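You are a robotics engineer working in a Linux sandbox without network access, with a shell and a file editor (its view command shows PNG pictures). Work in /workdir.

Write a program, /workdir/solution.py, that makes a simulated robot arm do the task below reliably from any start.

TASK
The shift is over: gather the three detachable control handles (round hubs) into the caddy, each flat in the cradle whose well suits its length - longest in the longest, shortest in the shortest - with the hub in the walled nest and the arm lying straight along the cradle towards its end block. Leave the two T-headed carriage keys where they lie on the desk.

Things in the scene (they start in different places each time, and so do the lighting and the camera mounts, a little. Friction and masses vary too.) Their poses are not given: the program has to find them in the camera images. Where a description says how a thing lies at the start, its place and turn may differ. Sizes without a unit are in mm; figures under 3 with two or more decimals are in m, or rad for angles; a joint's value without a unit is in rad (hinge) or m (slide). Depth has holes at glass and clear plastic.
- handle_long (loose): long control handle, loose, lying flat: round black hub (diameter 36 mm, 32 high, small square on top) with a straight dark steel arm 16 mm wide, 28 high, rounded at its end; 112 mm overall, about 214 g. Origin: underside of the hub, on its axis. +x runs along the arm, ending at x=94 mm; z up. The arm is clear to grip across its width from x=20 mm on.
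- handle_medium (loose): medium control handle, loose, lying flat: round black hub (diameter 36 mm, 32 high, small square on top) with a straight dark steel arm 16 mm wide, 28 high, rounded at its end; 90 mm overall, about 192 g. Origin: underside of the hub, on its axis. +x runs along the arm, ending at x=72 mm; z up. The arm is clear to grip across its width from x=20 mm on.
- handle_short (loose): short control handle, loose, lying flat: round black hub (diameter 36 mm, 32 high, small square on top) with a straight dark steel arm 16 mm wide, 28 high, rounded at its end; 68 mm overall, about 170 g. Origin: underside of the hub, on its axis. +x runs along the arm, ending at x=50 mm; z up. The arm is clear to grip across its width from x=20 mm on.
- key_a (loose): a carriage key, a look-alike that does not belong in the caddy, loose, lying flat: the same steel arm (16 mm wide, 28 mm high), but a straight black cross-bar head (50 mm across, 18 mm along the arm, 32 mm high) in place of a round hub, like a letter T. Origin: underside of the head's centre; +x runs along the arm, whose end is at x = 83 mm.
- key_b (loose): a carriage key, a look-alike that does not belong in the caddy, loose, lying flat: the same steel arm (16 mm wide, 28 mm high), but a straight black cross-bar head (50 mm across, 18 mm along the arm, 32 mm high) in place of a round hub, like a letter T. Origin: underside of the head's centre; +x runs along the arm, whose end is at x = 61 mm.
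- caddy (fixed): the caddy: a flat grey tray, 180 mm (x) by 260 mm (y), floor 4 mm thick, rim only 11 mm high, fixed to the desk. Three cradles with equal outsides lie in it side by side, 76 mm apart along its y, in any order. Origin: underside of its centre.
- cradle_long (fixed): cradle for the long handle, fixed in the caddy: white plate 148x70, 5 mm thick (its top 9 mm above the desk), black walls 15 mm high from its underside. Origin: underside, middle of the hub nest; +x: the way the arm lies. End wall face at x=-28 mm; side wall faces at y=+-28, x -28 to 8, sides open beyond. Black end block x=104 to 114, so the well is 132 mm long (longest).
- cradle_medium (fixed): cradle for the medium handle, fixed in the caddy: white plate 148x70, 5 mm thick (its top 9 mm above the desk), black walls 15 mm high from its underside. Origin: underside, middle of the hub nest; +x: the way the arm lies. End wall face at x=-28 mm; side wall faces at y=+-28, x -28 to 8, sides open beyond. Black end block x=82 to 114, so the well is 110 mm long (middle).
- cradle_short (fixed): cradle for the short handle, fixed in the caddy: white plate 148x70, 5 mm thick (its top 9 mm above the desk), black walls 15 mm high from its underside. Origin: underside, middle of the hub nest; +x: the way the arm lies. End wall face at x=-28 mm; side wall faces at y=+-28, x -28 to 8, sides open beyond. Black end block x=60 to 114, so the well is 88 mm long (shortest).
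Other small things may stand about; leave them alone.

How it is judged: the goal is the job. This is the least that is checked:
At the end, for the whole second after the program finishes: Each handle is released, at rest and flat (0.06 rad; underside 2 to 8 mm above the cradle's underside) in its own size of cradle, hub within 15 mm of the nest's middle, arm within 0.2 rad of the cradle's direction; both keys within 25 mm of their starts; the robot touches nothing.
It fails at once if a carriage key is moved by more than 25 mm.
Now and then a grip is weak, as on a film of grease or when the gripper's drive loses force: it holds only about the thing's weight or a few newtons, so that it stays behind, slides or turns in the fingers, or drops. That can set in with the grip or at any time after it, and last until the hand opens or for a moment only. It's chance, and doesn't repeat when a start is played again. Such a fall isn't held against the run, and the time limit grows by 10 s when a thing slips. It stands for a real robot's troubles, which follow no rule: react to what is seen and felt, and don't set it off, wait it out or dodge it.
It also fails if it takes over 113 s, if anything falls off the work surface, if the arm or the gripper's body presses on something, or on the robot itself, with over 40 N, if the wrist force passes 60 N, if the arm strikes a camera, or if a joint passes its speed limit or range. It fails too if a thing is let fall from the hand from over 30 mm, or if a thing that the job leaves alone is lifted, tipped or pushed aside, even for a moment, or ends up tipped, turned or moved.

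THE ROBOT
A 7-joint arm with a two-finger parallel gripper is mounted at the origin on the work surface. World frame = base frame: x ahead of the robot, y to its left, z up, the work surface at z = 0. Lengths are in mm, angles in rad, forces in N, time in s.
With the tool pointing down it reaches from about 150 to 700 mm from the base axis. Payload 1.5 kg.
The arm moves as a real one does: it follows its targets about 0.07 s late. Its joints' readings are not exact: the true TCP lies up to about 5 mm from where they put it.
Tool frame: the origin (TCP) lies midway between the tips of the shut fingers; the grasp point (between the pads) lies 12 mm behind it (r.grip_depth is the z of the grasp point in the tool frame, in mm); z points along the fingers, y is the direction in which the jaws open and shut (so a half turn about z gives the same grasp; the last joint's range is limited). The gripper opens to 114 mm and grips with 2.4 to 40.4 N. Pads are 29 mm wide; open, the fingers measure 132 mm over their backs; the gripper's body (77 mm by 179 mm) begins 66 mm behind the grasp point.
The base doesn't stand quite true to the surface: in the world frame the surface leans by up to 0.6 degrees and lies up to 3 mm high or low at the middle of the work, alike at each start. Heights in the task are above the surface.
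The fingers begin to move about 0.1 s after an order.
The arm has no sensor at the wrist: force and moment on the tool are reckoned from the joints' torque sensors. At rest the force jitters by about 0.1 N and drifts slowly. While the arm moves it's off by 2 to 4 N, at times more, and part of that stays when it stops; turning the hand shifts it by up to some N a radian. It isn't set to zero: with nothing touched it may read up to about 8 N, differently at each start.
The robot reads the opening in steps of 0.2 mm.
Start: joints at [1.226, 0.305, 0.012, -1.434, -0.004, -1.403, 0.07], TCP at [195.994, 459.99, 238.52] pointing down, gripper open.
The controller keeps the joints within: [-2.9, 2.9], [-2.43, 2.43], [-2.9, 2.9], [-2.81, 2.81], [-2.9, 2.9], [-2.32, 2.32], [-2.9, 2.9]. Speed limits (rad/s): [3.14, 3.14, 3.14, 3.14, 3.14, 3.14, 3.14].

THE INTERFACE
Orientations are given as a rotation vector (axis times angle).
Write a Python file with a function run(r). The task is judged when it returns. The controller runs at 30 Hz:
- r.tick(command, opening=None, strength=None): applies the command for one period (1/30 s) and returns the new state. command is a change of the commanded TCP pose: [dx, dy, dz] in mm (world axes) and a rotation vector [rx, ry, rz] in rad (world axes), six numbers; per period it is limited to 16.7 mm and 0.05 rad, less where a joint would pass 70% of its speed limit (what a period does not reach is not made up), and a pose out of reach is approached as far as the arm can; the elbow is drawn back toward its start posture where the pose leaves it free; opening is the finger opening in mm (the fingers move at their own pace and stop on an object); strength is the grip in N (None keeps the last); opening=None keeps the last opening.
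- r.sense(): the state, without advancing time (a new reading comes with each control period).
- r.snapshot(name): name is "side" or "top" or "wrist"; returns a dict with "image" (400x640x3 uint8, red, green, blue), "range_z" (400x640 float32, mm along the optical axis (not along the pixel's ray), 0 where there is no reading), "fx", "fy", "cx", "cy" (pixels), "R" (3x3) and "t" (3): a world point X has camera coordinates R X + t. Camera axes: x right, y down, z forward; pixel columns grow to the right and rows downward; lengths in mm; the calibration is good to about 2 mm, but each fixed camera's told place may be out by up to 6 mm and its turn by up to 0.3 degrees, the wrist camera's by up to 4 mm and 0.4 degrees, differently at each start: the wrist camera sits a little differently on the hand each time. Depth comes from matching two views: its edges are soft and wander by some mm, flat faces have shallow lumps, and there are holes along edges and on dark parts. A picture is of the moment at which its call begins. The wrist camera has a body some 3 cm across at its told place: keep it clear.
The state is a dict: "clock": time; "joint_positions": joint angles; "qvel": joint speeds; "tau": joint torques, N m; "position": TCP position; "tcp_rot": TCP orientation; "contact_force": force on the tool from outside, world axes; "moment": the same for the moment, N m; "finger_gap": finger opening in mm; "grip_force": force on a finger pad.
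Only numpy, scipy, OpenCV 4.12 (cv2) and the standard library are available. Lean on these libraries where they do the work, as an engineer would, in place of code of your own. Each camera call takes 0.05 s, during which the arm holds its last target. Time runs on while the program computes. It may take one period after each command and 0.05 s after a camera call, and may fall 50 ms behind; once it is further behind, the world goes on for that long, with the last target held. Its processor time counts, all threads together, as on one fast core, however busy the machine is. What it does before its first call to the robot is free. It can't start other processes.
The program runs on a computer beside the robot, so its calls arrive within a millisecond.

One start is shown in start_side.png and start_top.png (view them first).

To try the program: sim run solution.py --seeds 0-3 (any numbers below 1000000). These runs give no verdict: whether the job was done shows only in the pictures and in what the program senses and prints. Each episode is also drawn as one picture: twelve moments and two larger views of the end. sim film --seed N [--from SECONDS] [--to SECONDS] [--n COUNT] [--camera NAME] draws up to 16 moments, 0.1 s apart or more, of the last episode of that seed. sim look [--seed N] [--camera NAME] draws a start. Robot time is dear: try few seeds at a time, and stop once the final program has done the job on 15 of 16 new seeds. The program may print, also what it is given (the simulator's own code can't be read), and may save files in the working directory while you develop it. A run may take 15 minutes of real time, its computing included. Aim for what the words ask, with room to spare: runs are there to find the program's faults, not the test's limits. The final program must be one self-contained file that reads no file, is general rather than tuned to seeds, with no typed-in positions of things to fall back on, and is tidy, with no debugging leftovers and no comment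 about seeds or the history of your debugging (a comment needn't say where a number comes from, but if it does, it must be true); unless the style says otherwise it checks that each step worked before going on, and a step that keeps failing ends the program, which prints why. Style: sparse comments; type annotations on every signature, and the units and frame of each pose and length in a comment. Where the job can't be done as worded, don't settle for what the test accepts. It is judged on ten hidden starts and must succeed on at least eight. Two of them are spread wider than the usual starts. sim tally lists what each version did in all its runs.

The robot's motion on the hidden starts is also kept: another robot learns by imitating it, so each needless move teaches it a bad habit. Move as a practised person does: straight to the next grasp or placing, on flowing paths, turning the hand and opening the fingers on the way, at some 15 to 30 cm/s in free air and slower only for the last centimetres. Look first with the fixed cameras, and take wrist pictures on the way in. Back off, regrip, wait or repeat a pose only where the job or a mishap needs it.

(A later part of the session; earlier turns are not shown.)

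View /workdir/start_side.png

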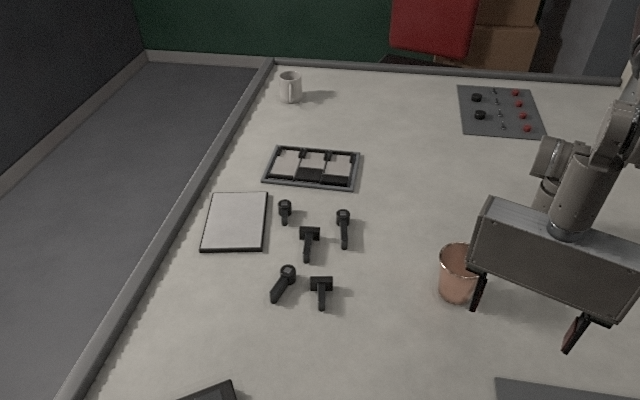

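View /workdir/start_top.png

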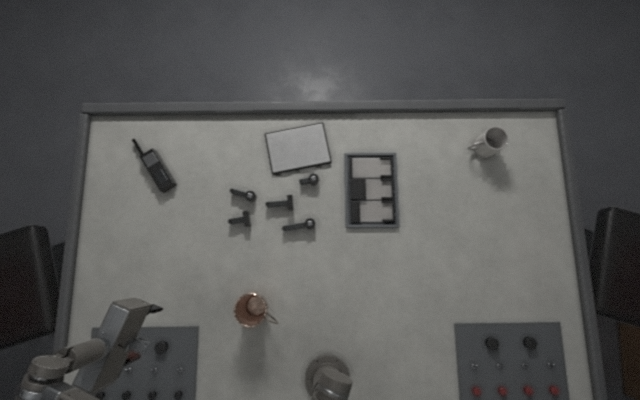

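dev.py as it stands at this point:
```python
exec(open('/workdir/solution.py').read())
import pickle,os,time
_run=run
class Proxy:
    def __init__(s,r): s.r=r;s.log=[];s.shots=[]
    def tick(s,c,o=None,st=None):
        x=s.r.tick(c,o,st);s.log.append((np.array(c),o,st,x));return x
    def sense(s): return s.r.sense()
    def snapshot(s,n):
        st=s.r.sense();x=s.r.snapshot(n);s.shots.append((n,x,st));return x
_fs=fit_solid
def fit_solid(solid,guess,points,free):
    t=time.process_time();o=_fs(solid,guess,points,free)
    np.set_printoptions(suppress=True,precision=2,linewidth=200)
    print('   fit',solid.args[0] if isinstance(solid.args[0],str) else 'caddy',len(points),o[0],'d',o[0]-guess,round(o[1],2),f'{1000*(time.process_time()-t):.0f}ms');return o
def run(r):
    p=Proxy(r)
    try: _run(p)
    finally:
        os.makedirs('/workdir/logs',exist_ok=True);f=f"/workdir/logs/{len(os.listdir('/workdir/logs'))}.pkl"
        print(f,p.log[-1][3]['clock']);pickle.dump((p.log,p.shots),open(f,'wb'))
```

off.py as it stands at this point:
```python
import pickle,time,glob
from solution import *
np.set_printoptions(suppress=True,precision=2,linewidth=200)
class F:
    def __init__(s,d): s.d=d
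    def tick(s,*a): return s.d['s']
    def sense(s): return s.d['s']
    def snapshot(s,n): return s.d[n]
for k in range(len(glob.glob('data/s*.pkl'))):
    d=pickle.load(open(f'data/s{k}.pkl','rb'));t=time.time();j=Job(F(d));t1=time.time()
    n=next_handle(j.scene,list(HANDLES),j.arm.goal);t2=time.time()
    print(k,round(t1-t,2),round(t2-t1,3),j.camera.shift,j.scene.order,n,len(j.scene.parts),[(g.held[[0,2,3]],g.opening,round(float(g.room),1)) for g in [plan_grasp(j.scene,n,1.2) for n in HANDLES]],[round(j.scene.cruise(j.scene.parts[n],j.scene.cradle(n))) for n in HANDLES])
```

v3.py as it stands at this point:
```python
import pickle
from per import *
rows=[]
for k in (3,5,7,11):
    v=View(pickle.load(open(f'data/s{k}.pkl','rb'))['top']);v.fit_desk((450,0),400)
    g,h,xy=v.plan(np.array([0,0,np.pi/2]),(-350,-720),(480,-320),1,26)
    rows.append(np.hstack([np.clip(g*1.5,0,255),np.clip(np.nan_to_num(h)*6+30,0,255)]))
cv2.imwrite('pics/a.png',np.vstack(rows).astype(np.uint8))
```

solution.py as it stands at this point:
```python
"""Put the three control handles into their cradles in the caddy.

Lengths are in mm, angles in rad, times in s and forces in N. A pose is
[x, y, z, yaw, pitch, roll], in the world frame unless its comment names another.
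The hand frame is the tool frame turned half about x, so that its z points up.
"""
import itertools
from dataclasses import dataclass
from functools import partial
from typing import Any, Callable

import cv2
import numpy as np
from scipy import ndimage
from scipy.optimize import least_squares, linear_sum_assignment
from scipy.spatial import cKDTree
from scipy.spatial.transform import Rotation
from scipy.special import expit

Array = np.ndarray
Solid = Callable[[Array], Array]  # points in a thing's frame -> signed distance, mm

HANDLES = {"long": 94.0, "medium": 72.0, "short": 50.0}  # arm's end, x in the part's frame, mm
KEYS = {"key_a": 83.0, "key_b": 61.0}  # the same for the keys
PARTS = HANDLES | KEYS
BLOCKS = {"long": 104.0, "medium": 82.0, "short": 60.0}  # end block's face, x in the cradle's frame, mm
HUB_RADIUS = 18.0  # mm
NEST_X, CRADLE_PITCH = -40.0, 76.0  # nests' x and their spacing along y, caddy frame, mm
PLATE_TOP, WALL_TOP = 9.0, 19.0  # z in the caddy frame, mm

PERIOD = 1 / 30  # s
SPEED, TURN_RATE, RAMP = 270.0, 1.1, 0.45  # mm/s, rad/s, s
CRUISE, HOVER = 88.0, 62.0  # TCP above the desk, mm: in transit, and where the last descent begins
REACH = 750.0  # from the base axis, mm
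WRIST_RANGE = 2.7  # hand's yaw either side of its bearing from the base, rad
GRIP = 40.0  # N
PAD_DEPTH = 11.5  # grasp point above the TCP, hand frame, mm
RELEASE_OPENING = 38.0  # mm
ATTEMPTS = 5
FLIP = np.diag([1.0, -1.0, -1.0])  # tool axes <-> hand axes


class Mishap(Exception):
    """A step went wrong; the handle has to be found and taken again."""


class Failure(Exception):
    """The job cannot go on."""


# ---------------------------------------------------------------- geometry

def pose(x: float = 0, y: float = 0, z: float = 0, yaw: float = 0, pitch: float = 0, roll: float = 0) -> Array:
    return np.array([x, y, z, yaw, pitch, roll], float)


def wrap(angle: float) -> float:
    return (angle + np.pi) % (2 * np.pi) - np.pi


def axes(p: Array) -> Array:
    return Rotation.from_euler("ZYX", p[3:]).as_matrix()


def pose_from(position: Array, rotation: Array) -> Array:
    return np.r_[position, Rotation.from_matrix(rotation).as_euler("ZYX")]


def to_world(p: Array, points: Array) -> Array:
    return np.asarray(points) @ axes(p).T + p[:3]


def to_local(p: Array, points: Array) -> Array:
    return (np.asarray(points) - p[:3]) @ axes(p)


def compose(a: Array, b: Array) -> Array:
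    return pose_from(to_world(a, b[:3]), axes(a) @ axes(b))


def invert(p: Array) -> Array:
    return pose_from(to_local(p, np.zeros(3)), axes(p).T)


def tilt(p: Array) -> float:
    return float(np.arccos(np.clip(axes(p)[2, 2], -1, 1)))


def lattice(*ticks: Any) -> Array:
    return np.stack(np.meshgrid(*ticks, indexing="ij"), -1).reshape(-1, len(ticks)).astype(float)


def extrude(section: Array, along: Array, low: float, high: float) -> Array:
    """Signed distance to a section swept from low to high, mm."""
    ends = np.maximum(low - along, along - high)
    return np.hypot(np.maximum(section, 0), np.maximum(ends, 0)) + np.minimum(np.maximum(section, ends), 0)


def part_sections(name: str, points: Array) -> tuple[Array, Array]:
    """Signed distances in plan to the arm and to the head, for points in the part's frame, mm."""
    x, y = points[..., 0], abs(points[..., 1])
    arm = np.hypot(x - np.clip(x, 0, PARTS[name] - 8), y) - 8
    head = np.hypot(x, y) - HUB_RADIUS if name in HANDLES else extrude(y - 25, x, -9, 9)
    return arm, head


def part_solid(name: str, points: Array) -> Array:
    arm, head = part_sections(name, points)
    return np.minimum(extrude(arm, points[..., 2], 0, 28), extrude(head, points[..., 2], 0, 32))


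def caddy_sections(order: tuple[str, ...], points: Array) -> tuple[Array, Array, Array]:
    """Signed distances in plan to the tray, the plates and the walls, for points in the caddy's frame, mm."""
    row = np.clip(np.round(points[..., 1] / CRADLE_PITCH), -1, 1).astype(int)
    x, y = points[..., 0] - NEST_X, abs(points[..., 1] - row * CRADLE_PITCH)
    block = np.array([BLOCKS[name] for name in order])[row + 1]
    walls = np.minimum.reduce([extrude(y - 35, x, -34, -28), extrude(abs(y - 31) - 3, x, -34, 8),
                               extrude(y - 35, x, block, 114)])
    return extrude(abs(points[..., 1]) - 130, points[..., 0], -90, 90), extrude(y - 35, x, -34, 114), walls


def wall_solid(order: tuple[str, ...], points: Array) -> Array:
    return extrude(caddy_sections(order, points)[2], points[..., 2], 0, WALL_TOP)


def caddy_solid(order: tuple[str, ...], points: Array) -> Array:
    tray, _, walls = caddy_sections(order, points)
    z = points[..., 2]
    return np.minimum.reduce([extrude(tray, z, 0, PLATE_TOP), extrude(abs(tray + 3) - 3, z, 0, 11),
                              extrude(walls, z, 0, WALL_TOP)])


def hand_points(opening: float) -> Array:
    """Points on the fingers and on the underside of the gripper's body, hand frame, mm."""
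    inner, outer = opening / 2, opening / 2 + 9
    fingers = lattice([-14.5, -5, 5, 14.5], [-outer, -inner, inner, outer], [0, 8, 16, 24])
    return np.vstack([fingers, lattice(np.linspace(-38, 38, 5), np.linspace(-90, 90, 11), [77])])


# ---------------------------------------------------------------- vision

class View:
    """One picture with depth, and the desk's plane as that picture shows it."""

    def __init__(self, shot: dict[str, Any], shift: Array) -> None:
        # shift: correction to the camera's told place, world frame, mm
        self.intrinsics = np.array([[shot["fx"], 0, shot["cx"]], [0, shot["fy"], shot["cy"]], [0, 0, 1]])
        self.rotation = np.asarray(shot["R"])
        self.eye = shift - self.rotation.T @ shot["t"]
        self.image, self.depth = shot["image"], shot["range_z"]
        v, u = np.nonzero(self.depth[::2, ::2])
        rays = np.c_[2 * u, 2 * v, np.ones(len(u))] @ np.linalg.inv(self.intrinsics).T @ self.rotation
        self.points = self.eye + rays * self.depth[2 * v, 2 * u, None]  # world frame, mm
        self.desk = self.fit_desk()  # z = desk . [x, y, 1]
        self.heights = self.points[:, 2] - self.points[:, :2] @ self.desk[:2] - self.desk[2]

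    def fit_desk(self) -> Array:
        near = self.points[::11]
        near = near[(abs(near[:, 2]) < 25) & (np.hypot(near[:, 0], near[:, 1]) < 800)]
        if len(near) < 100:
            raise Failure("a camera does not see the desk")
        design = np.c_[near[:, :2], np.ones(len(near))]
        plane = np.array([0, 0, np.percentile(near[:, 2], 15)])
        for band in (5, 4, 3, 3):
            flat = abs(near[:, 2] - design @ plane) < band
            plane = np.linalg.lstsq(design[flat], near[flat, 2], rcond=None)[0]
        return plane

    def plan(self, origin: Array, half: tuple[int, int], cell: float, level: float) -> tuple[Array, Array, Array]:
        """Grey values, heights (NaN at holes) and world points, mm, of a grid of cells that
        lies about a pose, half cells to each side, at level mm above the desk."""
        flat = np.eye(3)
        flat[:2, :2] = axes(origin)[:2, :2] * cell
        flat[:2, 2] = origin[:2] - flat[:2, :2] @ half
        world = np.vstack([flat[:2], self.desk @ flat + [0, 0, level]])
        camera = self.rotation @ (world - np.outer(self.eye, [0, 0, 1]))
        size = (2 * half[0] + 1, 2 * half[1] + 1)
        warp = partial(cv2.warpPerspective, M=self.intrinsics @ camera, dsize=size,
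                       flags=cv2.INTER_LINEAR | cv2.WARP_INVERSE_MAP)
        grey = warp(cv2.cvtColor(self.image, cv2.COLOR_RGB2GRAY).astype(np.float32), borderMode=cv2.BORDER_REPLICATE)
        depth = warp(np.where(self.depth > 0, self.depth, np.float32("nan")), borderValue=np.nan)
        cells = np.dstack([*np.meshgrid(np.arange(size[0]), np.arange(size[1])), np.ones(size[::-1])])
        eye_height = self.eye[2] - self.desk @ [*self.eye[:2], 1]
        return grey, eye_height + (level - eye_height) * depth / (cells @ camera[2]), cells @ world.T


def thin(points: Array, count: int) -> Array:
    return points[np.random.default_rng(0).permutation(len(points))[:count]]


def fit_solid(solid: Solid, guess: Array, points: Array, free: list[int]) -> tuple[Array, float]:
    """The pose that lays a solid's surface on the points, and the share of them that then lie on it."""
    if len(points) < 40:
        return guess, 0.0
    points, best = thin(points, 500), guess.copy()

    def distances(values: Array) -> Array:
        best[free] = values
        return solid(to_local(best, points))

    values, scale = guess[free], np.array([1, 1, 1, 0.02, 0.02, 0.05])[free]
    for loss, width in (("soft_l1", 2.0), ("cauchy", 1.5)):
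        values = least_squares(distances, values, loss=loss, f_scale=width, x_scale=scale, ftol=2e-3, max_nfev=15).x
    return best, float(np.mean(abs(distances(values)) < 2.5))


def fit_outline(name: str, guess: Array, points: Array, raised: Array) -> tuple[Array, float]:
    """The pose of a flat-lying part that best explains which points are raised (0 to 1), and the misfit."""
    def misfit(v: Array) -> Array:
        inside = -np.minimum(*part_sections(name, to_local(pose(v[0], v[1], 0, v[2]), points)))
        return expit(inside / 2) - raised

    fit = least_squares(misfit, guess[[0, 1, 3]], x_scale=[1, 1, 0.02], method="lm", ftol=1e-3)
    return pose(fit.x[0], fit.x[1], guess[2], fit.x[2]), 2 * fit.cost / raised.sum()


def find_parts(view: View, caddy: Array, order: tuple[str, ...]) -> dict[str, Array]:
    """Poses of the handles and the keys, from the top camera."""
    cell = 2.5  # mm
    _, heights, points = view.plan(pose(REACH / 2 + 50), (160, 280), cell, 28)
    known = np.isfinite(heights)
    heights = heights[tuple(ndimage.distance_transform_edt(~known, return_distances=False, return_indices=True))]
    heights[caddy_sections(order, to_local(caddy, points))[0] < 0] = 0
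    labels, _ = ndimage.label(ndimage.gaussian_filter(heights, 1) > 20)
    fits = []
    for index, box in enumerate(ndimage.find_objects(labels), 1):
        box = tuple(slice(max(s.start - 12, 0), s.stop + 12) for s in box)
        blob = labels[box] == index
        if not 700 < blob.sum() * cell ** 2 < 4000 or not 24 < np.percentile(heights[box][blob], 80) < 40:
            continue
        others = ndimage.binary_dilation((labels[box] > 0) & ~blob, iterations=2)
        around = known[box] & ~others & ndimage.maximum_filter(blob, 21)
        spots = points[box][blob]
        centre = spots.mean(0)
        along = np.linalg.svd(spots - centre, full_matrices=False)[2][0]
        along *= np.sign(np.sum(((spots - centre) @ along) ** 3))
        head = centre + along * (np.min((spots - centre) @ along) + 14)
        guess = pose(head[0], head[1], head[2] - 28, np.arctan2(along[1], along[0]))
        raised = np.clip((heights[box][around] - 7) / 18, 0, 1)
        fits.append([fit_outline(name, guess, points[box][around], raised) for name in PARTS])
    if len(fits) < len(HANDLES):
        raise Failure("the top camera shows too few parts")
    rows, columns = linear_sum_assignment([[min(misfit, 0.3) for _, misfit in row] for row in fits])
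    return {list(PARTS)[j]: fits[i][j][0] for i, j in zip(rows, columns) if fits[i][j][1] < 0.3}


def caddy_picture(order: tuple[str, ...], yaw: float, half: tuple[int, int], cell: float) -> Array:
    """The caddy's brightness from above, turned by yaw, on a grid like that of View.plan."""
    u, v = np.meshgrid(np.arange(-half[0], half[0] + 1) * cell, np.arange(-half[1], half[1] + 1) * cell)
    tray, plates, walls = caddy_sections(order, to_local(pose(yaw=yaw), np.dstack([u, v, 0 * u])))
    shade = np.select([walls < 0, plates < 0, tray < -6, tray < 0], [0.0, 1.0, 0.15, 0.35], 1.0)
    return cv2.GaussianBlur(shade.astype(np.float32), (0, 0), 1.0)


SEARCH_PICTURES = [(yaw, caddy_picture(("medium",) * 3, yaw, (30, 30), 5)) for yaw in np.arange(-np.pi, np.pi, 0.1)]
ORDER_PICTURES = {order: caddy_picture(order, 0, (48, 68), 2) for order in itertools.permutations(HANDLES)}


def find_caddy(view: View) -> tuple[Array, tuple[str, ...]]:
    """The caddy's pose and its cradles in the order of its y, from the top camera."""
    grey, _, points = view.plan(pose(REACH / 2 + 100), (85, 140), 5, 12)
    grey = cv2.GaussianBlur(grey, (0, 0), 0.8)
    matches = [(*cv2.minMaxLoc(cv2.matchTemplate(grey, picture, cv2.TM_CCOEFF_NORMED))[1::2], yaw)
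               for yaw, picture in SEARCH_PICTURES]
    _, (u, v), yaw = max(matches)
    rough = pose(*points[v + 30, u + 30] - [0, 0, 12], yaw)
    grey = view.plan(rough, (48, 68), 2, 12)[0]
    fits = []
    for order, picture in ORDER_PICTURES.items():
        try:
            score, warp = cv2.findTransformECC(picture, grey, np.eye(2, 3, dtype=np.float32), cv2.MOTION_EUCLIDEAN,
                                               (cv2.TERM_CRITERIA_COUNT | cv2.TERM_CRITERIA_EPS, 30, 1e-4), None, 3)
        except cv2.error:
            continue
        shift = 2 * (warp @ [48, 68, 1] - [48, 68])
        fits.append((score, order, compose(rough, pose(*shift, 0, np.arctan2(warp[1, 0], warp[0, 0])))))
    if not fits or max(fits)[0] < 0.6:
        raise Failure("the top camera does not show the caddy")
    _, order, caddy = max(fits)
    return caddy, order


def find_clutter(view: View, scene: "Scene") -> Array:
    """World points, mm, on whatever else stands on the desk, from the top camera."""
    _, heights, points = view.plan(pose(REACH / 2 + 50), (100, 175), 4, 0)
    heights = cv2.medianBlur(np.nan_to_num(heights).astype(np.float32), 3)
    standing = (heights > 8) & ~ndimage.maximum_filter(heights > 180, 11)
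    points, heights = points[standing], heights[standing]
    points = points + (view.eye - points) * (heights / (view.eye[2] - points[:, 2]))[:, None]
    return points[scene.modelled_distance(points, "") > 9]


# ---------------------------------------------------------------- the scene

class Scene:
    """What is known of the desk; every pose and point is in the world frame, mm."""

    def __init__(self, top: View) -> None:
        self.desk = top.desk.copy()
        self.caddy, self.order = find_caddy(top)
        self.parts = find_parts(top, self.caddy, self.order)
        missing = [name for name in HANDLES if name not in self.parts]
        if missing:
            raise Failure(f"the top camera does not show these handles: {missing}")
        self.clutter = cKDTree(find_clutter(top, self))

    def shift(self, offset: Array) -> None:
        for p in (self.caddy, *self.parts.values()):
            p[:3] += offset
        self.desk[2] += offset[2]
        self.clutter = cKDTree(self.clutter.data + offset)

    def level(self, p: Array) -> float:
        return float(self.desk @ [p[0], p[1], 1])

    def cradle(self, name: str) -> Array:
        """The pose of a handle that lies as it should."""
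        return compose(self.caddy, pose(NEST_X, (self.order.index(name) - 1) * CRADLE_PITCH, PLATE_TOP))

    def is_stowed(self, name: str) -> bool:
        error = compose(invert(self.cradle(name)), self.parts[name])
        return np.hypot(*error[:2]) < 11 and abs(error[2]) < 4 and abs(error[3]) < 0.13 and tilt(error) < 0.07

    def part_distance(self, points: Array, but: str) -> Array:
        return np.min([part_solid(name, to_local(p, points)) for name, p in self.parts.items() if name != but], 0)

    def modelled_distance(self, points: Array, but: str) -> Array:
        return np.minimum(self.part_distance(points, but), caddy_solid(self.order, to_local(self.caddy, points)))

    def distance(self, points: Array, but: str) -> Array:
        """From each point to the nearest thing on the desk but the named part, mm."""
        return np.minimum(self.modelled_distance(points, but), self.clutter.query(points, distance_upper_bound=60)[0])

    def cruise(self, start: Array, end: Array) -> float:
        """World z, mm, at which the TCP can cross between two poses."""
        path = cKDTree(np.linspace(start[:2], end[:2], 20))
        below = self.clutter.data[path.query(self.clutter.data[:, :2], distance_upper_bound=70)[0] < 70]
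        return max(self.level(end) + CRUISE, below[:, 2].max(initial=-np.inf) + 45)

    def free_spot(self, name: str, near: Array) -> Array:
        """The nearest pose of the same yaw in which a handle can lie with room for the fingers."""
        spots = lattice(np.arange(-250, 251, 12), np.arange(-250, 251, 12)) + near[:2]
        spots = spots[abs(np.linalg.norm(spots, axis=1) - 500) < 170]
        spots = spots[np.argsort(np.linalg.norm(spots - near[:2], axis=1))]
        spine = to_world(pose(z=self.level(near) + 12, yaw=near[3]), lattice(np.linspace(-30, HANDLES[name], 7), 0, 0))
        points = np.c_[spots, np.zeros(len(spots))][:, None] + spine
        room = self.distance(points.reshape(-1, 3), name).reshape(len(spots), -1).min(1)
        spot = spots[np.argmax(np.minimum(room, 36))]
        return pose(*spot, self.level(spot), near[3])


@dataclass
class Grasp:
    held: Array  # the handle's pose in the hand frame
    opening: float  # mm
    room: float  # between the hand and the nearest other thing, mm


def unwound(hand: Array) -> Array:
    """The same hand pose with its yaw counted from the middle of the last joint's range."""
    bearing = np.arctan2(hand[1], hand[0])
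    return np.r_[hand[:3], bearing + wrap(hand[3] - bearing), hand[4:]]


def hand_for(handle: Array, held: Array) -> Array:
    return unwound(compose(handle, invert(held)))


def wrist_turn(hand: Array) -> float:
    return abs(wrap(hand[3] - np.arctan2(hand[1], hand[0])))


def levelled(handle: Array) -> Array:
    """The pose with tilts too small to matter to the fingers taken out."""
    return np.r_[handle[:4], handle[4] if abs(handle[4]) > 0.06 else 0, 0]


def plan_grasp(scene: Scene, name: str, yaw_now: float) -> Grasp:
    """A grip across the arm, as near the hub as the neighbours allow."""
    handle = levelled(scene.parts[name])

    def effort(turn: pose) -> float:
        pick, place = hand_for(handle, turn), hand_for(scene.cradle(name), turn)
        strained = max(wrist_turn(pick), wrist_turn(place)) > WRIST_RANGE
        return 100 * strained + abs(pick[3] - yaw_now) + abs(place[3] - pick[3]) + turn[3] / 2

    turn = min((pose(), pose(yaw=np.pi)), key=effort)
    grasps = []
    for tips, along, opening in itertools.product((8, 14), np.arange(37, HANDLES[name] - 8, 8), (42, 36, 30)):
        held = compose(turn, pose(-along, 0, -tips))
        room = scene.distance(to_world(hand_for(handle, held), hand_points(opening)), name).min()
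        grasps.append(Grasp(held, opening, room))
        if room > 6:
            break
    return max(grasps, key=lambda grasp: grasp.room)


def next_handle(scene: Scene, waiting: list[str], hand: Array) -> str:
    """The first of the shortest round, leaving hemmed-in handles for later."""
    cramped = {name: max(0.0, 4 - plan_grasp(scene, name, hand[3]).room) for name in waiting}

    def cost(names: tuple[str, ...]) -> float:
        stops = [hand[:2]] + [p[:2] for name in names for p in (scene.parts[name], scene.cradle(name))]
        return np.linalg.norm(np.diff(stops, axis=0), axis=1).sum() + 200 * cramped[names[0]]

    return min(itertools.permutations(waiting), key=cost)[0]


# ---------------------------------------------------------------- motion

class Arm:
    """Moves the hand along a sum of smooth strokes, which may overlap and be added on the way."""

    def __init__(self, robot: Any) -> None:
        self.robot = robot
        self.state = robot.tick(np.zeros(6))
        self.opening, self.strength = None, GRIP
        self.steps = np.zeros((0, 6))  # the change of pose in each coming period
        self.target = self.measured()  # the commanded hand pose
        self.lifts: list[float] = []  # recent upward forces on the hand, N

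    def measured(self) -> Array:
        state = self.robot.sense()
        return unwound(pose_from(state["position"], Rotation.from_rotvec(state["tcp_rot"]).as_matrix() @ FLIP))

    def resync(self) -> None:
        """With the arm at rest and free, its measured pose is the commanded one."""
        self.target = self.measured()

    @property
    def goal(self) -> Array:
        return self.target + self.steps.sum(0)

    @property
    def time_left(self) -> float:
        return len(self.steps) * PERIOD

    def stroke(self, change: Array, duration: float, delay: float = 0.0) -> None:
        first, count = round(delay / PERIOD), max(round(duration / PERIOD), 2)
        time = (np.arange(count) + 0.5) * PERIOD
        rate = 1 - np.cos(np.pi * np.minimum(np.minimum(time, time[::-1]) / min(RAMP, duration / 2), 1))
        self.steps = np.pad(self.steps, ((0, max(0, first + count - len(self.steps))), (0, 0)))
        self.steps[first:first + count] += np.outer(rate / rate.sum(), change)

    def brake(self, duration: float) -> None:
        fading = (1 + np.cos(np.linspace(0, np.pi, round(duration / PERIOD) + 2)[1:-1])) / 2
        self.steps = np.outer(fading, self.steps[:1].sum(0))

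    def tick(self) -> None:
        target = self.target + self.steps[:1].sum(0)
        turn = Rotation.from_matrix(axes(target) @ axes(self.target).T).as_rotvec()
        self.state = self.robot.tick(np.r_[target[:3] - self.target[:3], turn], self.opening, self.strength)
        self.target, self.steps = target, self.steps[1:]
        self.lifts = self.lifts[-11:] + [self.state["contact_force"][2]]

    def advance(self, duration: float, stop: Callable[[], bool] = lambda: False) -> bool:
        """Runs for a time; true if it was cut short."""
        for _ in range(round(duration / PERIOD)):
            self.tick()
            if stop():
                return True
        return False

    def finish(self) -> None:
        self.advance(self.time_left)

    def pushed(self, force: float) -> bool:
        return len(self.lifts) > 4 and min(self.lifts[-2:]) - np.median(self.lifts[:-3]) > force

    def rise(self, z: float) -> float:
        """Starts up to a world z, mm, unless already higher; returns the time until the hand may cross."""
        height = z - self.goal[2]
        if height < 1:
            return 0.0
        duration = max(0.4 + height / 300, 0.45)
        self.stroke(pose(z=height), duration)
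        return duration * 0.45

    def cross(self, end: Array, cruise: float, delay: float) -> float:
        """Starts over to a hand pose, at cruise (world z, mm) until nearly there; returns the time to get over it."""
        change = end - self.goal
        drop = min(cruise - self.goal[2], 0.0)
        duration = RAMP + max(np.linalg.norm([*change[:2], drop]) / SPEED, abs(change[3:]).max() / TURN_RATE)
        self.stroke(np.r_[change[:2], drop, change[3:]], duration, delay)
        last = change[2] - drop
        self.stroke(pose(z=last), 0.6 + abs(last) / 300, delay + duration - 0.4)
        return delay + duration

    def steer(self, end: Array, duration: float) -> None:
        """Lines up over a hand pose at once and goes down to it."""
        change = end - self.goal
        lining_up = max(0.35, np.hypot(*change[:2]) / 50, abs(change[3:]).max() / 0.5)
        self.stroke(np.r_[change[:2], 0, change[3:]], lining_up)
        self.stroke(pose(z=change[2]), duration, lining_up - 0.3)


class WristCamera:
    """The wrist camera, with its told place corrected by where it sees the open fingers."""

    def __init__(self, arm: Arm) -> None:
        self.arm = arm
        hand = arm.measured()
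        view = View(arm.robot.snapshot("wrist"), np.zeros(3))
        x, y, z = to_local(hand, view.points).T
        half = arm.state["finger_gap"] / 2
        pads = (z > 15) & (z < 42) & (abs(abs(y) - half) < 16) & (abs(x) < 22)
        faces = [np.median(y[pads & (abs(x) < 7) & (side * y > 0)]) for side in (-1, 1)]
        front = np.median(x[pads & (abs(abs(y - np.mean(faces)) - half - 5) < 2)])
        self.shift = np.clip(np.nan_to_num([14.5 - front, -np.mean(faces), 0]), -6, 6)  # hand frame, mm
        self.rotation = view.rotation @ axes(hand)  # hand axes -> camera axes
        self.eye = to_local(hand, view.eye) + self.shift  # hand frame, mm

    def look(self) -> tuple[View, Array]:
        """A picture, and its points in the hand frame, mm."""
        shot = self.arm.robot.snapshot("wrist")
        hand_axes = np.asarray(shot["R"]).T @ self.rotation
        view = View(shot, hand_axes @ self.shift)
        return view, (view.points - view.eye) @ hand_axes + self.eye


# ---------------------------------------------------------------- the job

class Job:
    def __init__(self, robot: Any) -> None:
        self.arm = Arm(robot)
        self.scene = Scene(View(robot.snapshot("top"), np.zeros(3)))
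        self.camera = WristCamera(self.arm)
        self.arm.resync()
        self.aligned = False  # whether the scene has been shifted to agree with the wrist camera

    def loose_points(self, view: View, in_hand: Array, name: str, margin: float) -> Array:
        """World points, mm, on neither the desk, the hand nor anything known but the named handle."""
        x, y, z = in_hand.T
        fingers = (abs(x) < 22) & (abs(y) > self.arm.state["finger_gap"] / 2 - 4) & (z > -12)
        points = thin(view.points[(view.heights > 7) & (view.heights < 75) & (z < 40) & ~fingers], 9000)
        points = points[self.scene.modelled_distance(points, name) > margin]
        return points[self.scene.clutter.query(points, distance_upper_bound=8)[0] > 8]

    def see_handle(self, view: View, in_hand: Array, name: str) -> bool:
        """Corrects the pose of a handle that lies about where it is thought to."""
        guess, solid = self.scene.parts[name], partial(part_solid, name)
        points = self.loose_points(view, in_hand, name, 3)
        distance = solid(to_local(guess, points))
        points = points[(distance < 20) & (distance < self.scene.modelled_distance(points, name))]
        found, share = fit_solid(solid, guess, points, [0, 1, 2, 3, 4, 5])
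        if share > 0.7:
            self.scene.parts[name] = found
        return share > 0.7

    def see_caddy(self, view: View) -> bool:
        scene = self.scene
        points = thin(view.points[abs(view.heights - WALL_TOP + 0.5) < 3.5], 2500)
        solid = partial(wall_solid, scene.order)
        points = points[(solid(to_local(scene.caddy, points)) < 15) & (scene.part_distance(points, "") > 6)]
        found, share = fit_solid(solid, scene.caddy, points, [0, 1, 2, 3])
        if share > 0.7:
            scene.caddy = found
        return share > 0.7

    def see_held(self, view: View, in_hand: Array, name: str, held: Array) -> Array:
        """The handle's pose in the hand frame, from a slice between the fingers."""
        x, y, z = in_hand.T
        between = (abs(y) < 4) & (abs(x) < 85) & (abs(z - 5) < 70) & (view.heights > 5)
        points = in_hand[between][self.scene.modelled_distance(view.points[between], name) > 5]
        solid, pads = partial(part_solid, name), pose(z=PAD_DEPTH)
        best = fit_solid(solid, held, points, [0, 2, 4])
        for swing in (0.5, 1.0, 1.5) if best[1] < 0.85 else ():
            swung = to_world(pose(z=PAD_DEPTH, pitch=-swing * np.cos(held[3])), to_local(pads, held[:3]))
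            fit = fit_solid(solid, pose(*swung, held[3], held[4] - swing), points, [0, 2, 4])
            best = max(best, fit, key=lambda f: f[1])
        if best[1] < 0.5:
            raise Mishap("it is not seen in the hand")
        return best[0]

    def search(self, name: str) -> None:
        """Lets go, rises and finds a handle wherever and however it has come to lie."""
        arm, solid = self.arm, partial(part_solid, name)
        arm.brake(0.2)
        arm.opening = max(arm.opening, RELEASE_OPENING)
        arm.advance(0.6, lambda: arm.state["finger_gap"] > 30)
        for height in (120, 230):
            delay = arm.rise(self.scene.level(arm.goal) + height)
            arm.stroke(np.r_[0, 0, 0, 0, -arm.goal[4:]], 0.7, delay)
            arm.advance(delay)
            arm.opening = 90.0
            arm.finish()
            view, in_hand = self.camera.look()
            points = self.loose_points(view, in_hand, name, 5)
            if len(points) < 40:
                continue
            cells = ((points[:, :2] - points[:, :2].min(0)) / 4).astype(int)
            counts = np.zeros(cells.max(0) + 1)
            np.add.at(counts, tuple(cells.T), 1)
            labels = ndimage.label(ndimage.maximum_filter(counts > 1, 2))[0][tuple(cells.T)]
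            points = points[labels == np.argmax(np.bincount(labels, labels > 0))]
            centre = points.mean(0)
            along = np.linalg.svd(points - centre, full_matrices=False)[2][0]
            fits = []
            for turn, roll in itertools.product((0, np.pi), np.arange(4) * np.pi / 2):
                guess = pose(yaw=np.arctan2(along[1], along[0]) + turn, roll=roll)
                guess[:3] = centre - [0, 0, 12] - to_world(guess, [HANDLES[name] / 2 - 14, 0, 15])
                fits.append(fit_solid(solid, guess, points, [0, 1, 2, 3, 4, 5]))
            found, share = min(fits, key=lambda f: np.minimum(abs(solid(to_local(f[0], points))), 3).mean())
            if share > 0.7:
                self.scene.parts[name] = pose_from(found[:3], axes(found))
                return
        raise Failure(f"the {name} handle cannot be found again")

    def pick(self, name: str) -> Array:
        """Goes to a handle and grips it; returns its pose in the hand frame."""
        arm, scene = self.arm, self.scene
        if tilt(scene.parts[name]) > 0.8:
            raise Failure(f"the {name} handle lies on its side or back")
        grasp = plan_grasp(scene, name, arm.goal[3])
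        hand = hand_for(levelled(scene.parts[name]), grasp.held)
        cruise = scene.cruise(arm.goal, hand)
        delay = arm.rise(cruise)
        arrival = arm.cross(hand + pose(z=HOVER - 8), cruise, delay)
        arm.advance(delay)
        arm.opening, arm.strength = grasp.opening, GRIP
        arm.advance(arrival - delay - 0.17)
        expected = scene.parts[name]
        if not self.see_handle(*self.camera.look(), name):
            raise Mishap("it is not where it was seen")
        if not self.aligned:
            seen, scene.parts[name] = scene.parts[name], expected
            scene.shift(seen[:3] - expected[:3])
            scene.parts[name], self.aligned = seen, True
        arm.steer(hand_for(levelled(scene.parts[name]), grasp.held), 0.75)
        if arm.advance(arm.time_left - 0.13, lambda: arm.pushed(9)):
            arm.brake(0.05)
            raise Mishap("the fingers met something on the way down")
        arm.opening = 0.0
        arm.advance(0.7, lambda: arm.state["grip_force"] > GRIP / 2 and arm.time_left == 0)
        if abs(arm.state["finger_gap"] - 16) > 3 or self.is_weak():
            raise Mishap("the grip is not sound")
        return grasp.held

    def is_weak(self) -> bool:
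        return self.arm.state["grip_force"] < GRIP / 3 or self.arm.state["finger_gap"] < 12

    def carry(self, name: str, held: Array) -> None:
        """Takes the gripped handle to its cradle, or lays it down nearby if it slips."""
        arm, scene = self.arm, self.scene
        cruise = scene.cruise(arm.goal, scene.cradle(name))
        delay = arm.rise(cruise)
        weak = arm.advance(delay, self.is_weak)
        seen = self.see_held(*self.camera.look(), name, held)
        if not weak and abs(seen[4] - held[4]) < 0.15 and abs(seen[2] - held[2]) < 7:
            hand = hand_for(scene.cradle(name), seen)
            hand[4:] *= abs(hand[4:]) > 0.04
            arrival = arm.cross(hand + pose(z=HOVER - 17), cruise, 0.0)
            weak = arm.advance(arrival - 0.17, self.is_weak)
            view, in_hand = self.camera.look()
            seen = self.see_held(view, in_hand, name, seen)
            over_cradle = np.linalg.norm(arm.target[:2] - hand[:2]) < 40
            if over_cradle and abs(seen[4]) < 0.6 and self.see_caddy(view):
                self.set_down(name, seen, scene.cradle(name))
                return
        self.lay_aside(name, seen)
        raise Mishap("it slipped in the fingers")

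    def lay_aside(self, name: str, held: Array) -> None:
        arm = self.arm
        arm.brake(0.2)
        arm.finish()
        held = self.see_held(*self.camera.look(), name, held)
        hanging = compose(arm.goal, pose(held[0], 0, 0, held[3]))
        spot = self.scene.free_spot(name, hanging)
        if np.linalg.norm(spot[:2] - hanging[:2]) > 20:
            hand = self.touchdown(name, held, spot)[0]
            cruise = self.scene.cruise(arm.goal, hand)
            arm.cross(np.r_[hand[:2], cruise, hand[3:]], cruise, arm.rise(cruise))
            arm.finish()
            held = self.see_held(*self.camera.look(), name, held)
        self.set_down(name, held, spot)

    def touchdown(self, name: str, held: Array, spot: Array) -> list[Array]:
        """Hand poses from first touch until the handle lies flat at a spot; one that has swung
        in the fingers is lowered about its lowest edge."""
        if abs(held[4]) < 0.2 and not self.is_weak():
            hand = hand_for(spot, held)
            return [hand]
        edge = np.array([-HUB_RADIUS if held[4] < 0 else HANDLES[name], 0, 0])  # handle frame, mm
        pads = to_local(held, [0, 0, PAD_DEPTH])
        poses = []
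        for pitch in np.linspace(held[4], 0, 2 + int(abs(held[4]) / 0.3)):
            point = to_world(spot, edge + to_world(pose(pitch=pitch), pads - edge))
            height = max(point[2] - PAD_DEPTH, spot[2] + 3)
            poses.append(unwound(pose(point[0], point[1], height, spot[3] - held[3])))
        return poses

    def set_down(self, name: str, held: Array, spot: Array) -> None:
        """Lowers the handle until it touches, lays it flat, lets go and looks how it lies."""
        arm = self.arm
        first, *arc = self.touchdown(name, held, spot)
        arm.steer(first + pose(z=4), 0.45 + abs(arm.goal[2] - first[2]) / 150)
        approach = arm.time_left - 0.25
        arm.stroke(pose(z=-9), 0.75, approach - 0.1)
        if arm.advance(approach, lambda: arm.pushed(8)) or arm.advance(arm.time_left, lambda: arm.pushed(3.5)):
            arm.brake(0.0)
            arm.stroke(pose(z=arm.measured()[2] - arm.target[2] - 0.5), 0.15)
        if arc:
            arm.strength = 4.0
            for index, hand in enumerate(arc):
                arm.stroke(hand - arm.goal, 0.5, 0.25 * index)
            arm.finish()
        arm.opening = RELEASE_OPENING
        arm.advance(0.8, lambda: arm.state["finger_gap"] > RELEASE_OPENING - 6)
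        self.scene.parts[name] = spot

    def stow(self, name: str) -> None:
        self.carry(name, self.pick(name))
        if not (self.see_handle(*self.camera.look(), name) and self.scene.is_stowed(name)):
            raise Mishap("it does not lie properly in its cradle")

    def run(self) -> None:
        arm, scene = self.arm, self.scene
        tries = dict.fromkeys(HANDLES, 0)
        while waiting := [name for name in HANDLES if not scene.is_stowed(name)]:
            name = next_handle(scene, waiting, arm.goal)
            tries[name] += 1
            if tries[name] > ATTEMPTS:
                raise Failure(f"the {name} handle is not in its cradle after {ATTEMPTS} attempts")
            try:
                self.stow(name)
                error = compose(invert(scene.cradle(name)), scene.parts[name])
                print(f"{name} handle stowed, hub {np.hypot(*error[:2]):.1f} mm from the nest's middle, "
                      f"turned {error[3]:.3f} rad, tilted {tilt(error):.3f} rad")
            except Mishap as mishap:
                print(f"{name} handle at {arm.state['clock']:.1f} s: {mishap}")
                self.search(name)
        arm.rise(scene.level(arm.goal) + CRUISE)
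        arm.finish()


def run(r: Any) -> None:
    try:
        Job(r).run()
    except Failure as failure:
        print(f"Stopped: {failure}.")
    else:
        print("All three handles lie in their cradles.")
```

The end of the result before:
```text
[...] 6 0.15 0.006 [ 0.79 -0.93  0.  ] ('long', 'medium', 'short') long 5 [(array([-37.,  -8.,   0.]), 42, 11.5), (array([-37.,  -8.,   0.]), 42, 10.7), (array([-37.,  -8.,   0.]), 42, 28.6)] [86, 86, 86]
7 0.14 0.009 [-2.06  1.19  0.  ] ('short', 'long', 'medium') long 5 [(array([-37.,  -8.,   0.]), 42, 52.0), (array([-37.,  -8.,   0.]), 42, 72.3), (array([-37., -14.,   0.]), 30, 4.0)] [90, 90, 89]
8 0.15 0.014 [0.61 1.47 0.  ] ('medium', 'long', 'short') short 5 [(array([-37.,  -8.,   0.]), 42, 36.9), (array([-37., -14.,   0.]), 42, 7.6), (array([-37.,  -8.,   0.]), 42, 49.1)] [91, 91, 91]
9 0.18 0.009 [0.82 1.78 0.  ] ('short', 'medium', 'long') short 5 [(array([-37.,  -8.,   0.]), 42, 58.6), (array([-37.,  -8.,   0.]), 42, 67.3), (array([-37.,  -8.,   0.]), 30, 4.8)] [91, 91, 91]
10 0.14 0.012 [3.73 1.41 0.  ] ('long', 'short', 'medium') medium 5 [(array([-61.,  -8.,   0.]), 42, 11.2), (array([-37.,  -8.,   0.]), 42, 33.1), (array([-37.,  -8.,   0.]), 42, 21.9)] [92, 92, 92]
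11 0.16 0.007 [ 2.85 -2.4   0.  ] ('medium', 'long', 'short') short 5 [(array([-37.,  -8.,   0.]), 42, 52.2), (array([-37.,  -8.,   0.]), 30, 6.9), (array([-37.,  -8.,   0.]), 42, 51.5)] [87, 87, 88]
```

```bash
cd /workdir; cat > v7.py <<'E'
exec(open('off.py').read().split('for k in')[0])
ims=[]
for k in (0,7,8,9):
    j=Job(F(pickle.load(open(f'data/s{k}.pkl','rb'))));im=np.zeros((450,700,3),np.uint8)
    for p in j.scene.clutter.data: cv2.circle(im,(int(350-p[1]/2),int(450-p[0]/2)),1,(255,255,int(np.clip(p[2]*3,0,255))),-1)
    for n,p in j.scene.parts.items():
        a,b=to_world(p,[[0,0,0],[PARTS[n],0,0]]);cv2.line(im,(int(350-a[1]/2),int(450-a[0]/2)),(int(350-b[1]/2),int(450-b[0]/2)),(0,0,255),3)
    ims.append(im)
cv2.imwrite('pics/a.png',np.vstack([np.hstack(ims[:2]),np.hstack(ims[2:])]))
E
python3 v7.py
```

View /workdir/pics/a.png

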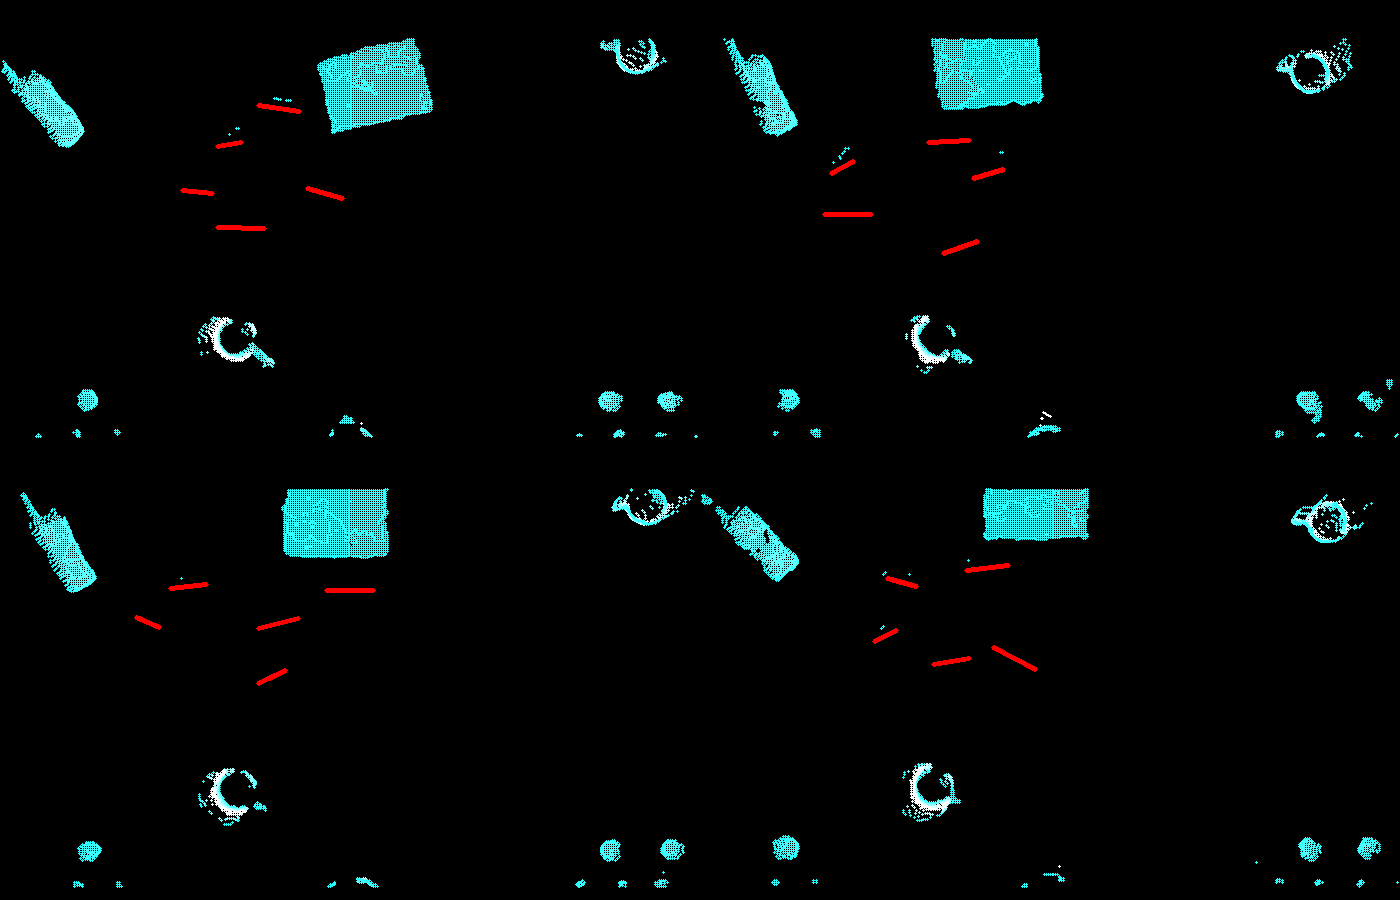

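```bash
cd /workdir; sed -i 's/scene.modelled_distance(points, "") > 9\]/scene.modelled_distance(points, "") > 16]/; s/\[14.5 - front,/[13 - front,/; s/def effort(turn: pose)/def effort(turn: Array)/' solution.py; python3 off.py | cut -c1-220; sim run dev.py --seeds 0-1
```

```text
0 0.16 0.006 [1.4  1.36 0.  ] ('short', 'long', 'medium') long 5 [(array([-37.,  -8.,   0.]), 42, 47.3), (array([-37.,  -8.,   0.]), 42, 67.1), (array([-37.,  -8.,   0.]), 42, 40.7)] [95, 96, 95]
1 0.16 0.01 [ 1.13 -2.66  0.  ] ('medium', 'short', 'long') medium 5 [(array([-37.,  -8.,   0.]), 42, 89.6), (array([-37.,  -8.,   0.]), 42, 46.7), (array([-37.,  -8.,   0.]), 42, 55.8)] [87, 86, 86]
2 0.16 0.006 [-1.09  0.24  0.  ] ('long', 'medium', 'short') long 5 [(array([-37.,  -8.,   0.]), 42, 54.6), (array([-37.,  -8.,   0.]), 42, 48.3), (array([-37.,  -8.,   0.]), 42, 52.8)] [90, 91, 91]
3 0.14 0.006 [2.07 0.69 0.  ] ('medium', 'long', 'short') long 5 [(array([-37.,  -8.,   0.]), 42, 39.9), (array([-37.,  -8.,   0.]), 42, 73.3), (array([-37.,  -8.,   0.]), 42, 43.2)] [94, 94, 95]
4 0.14 0.006 [-1.27  0.26  0.  ] ('medium', 'short', 'long') long 5 [(array([-37.,  -8.,   0.]), 42, 52.6), (array([-37.,  -8.,   0.]), 42, 75.8), (array([-37.,  -8.,   0.]), 42, 37.4)] [90, 89, 90]
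5 0.14 0.006 [ 0.1  -1.29  0.  ] ('medium', 'long', 'short') short 5 [(array([-37.,  -8.,   0.]), 42, 63.8), (array([-37.,  -8.,   0.]), 42, 18.7), (array([-37.,  -8.,   0.]), 42, 40.3)] [98, 98, 98]
6 0.14 0.006 [-0.71 -0.93  0.  ] ('long', 'medium', 'short') long 5 [(array([-37.,  -8.,   0.]), 42, 11.5), (array([-37.,  -8.,   0.]), 42, 10.7), (array([-37.,  -8.,   0.]), 42, 28.6)] [86, 86, 86]
7 0.14 0.006 [-3.56  1.19  0.  ] ('short', 'long', 'medium') long 5 [(array([-37.,  -8.,   0.]), 42, 52.0), (array([-37.,  -8.,   0.]), 42, 72.3), (array([-37.,  -8.,   0.]), 42, 47.4)] [90, 90, 89]
8 0.15 0.006 [-0.89  1.47  0.  ] ('medium', 'long', 'short') short 5 [(array([-37.,  -8.,   0.]), 42, 36.9), (array([-37.,  -8.,   0.]), 42, 50.0), (array([-37.,  -8.,   0.]), 42, 49.1)] [91, 91, 91]
9 0.18 0.006 [-0.68  1.78  0.  ] ('short', 'medium', 'long') short 5 [(array([-37.,  -8.,   0.]), 42, 58.6), (array([-37.,  -8.,   0.]), 42, 67.3), (array([-37.,  -8.,   0.]), 42, 62.8)] [91, 91, 91]
10 0.15 0.008 [2.23 1.41 0.  ] ('long', 'short', 'medium') medium 5 [(array([-37.,  -8.,   0.]), 42, 27.9), (array([-37.,  -8.,   0.]), 42, 59.8), (array([-37.,  -8.,   0.]), 42, 21.9)] [92, 92, 92]
11 0.16 0.006 [ 1.35 -2.4   0.  ] ('medium', 'long', 'short') short 5 [(array([-37.,  -8.,   0.]), 42, 52.2), (array([-37.,  -8.,   0.]), 42, 96.7), (array([-37.,  -8.,   0.]), 42, 51.5)] [87, 87, 88]
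seed 0: ran (26.44 s, 0.14 s of it while the program computed)
  peaks (forces smoothed over 0.04 s; joint_speed as a share of its limit): {'wrist_N': 6.24, 'joint_speed': 0.27}
  printed:
       fit long 1662 [445.41 166.83   5.19   1.58   0.    -0.01] d [ 0.94 -5.26 -0.93  0.02  0.   -0.01] 0.95 8ms
       fit long 1323 [-36.66   0.   -10.47   0.     0.01   0.  ] d [ 0.34  0.   -2.47  0.    0.01  0.  ] 0.99 4ms
       fit long 1384 [-27.3    0.    55.86   0.     0.98   0.  ] d [ 9.36  0.   66.33  0.    0.96  0.  ] 0.3 8ms
       fit long 1384 [ 52.92   0.   -14.91   0.    -1.91   0.  ] d [74.56  0.   10.45  0.   -1.42  0.  ] 0.29 4ms
       fit long 1384 [ 52.86   0.   -14.97   0.    -1.91   0.  ] d [54.18  0.   16.25  0.   -0.92  0.  ] 0.29 4ms
       fit long 1384 [ 53.08   0.   -14.69   0.    -1.91   0.  ] d [33.76  0.   11.94  0.   -0.42  0.  ] 0.28 8ms
    long handle at 3.5 s: it is not seen in the hand
       fit long 1379 [445.53 166.45   5.39   1.57   0.01   0.01] d [-0.82 -0.41 -0.47 -0.01  0.01  0.01] 1.0 4ms
       fit long 1379 [428.92 164.6   20.58   1.63  -0.05   1.49] d [-2.44 -2.13 -0.28  0.05 -0.05 -0.08] 0.89 8ms
       fit long 1379 [445.64 167.28  36.99   1.58   0.06   3.14] d [-0.71  0.42  1.13 -0.    0.06  0.  ] 0.96 4ms
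       fit long 1379 [461.41 164.75  21.91   1.51  -0.05   4.72] d [ 0.06 -2.24  1.06 -0.07 -0.05  0.  ] 0.87 8ms
       fit long 1379 [444.96 239.04   1.6    4.73  -0.11  -0.02] d [-0.8   6.18 -4.26  0.   -0.11 -0.02] 0.81 4ms
       fit long 1379 [470.43 240.64  17.06   4.6   -0.35   1.58] d [ 9.66  7.64 -3.79 -0.13 -0.35  0.01] 0.48 8ms
       fit long 1379 [444.94 242.35  32.54   4.73  -0.06   3.14] d [-0.82  9.49 -3.32  0.01 -0.06 -0.  ] 0.79 4ms
       fit long 1379 [438.11 243.77  16.75   4.65  -0.35   4.72] d [ 7.35 11.05 -4.1  -0.07 -0.35  0.  ] 0.47 8ms
       fit long 1635 [445.66 166.33   5.32   1.58   0.     0.  ] d [ 0.12 -0.12 -0.07  0.   -0.   -0.  ] 0.99 4ms
       fit long 1279 [-36.94   0.    -9.47   0.     0.01   0.  ] d [ 0.06  0.   -1.47  0.    0.01  0.  ] 0.99 4ms
       fit long 1292 [-36.59   0.    -9.66   0.     0.01   0.  ] d [ 0.34  0.   -0.19  0.   -0.    0.  ] 0.99 4ms
       fit caddy 2485 [ 533.38 -304.56    6.59    1.27    0.      0.  ] d [-0.87  1.01  0.19 -0.    0.    0.  ] 1.0 4ms
       fit long 1289 [ 525.29 -342.8    16.33    1.26    0.01    0.01] d [ 3.57  0.02  0.73 -0.01  0.01  0.01] 0.97 4ms
    long handle stowed, hub 3.6 mm from the nest's middle, turned -0.010 rad, tilted 0.010 rad
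       fit medium 1207 [500.72  10.04   5.95   1.24   0.01  -0.  ] d [-2.97  0.91  0.49 -0.07  0.01 -0.  ] 0.94 8ms
       fit medium 1008 [-37.59   0.   -10.11   0.     0.02   0.  ] d [-0.59  0.   -2.11  0.    0.02  0.  ] 1.0 4ms
       fit medium 1050 [-37.48   0.   -10.16   0.     0.02   0.  ] d [ 0.11  0.   -0.05  0.    0.    0.  ] 0.99 0ms
       fit caddy 2418 [ 533.44 -304.52    6.19    1.27    0.      0.  ] d [ 0.06  0.04 -0.4  -0.    0.    0.  ] 1.0 4ms
       fit medium 1026 [ 452.68 -320.45   16.18    1.26    0.01    0.01] d [ 3.62  0.06  0.99 -0.01  0.01  0.01] 0.98 8ms
    medium handle stowed, hub 3.6 mm from the nest's middle, turned -0.010 rad, tilted 0.011 rad
       fit short 1188 [616.99 212.61   5.25   1.75   0.01  -0.01] d [-1.32  0.54  1.13 -0.08  0.01 -0.01] 0.97 4ms
       fit short 748 [-36.46   0.    -9.98   0.     0.02   0.  ] d [ 0.54  0.   -1.98  0.    0.02  0.  ] 0.98 4ms
       fit short 786 [-36.57   0.   -10.09   0.     0.02   0.  ] d [-0.11  0.   -0.11  0.   -0.    0.  ] 0.98 4ms
       fit caddy 2286 [ 532.93 -304.67    7.05    1.28    0.      0.  ] d [-0.51 -0.14  0.85  0.    0.    0.  ] 0.99 7ms
       fit short 1051 [ 596.52 -365.23   16.27    1.25    0.01    0.  ] d [ 2.42 -0.29  0.22 -0.02  0.01  0.  ] 0.96 4ms
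    short handle stowed, hub 2.4 mm from the nest's middle, turned -0.024 rad, tilted 0.007 rad
    All three handles lie in their cradles.
    /workdir/logs/1.pkl 25.1417
seed 1: ran (21.4 s, 0.13 s of it while the program computed)
  peaks (forces smoothed over 0.04 s; joint_speed as a share of its limit): {'wrist_N': 5.68, 'joint_speed': 0.38}
  printed:
       fit medium 1434 [529.8  159.71   4.24   2.1    0.    -0.01] d [  5.97 -10.87   4.88  -0.02   0.    -0.01] 0.96 8ms
       fit medium 1032 [-34.43   0.    -9.44   0.     0.02   0.  ] d [ 2.57  0.   -1.44  0.    0.02  0.  ] 0.99 4ms
       fit medium 1037 [-34.35   0.    -9.41   0.     0.02   0.  ] d [0.07 0.   0.03 0.   0.   0.  ] 0.98 4ms
       fit caddy 2450 [ 543.17 -205.21    5.3     1.84    0.      0.  ] d [-2.58 -3.89  1.54 -0.01  0.    0.  ] 1.0 8ms
       fit medium 1177 [ 631.45 -223.32   14.78    1.83    0.01   -0.  ] d [ 4.45  0.59  0.48 -0.01  0.01 -0.  ] 0.96 4ms
    medium handle stowed, hub 4.5 mm from the nest's middle, turned -0.011 rad, tilted 0.008 rad
       fit long 1713 [651.83 206.13   4.11   1.     0.01   0.01] d [-1.34 -1.36  0.08 -0.01  0.01  0.01] 0.96 4ms
       fit long 1240 [-38.04   0.    -9.04   0.     0.01   0.  ] d [-1.04  0.   -1.04  0.    0.01  0.  ] 0.98 4ms
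       fit long 1305 [-37.84   0.    -8.9    0.     0.01   0.  ] d [ 0.2   0.    0.14  0.   -0.    0.  ] 0.97 4ms
       fit caddy 2386 [ 544.   -204.99    5.12    1.84    0.      0.  ] d [ 0.83  0.22 -0.18  0.    0.    0.  ] 0.99 4ms
       fit long 1233 [ 485.22 -264.67   15.05    1.83    0.01    0.  ] d [ 4.08 -1.16  0.93 -0.01  0.01  0.  ] 0.97 8ms
    long handle stowed, hub 4.2 mm from the nest's middle, turned -0.005 rad, tilted 0.007 rad
       fit short 1271 [487.98  31.71   4.86   1.92   0.01   0.01] d [-1.09 -0.46  0.69  0.01  0.01  0.01] 0.95 4ms
       fit short 776 [-35.5    0.    -9.67   0.     0.02   0.  ] d [ 1.5   0.   -1.67  0.    0.02  0.  ] 0.97 8ms
       fit short 782 [-35.71   0.    -9.73   0.     0.02   0.  ] d [-0.21  0.   -0.05  0.   -0.    0.  ] 0.97 0ms
       fit caddy 2367 [ 543.92 -204.79    5.22    1.83    0.      0.  ] d [-0.08  0.21  0.11 -0.    0.    0.  ] 0.99 4ms
       fit short 772 [ 558.08 -243.85   15.02    1.82    0.01   -0.01] d [ 3.73 -0.45  0.8  -0.02  0.01 -0.01] 0.96 8ms
    short handle stowed, hub 3.8 mm from the nest's middle, turned -0.017 rad, tilted 0.011 rad
    All three handles lie in their cradles.
    /workdir/logs/0.pkl 20.1
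seed 0 drawn, picture: /workdir/pics/film_15_0.png
seed 1 drawn, picture: /workdir/pics/film_15_1.png
2 run
```

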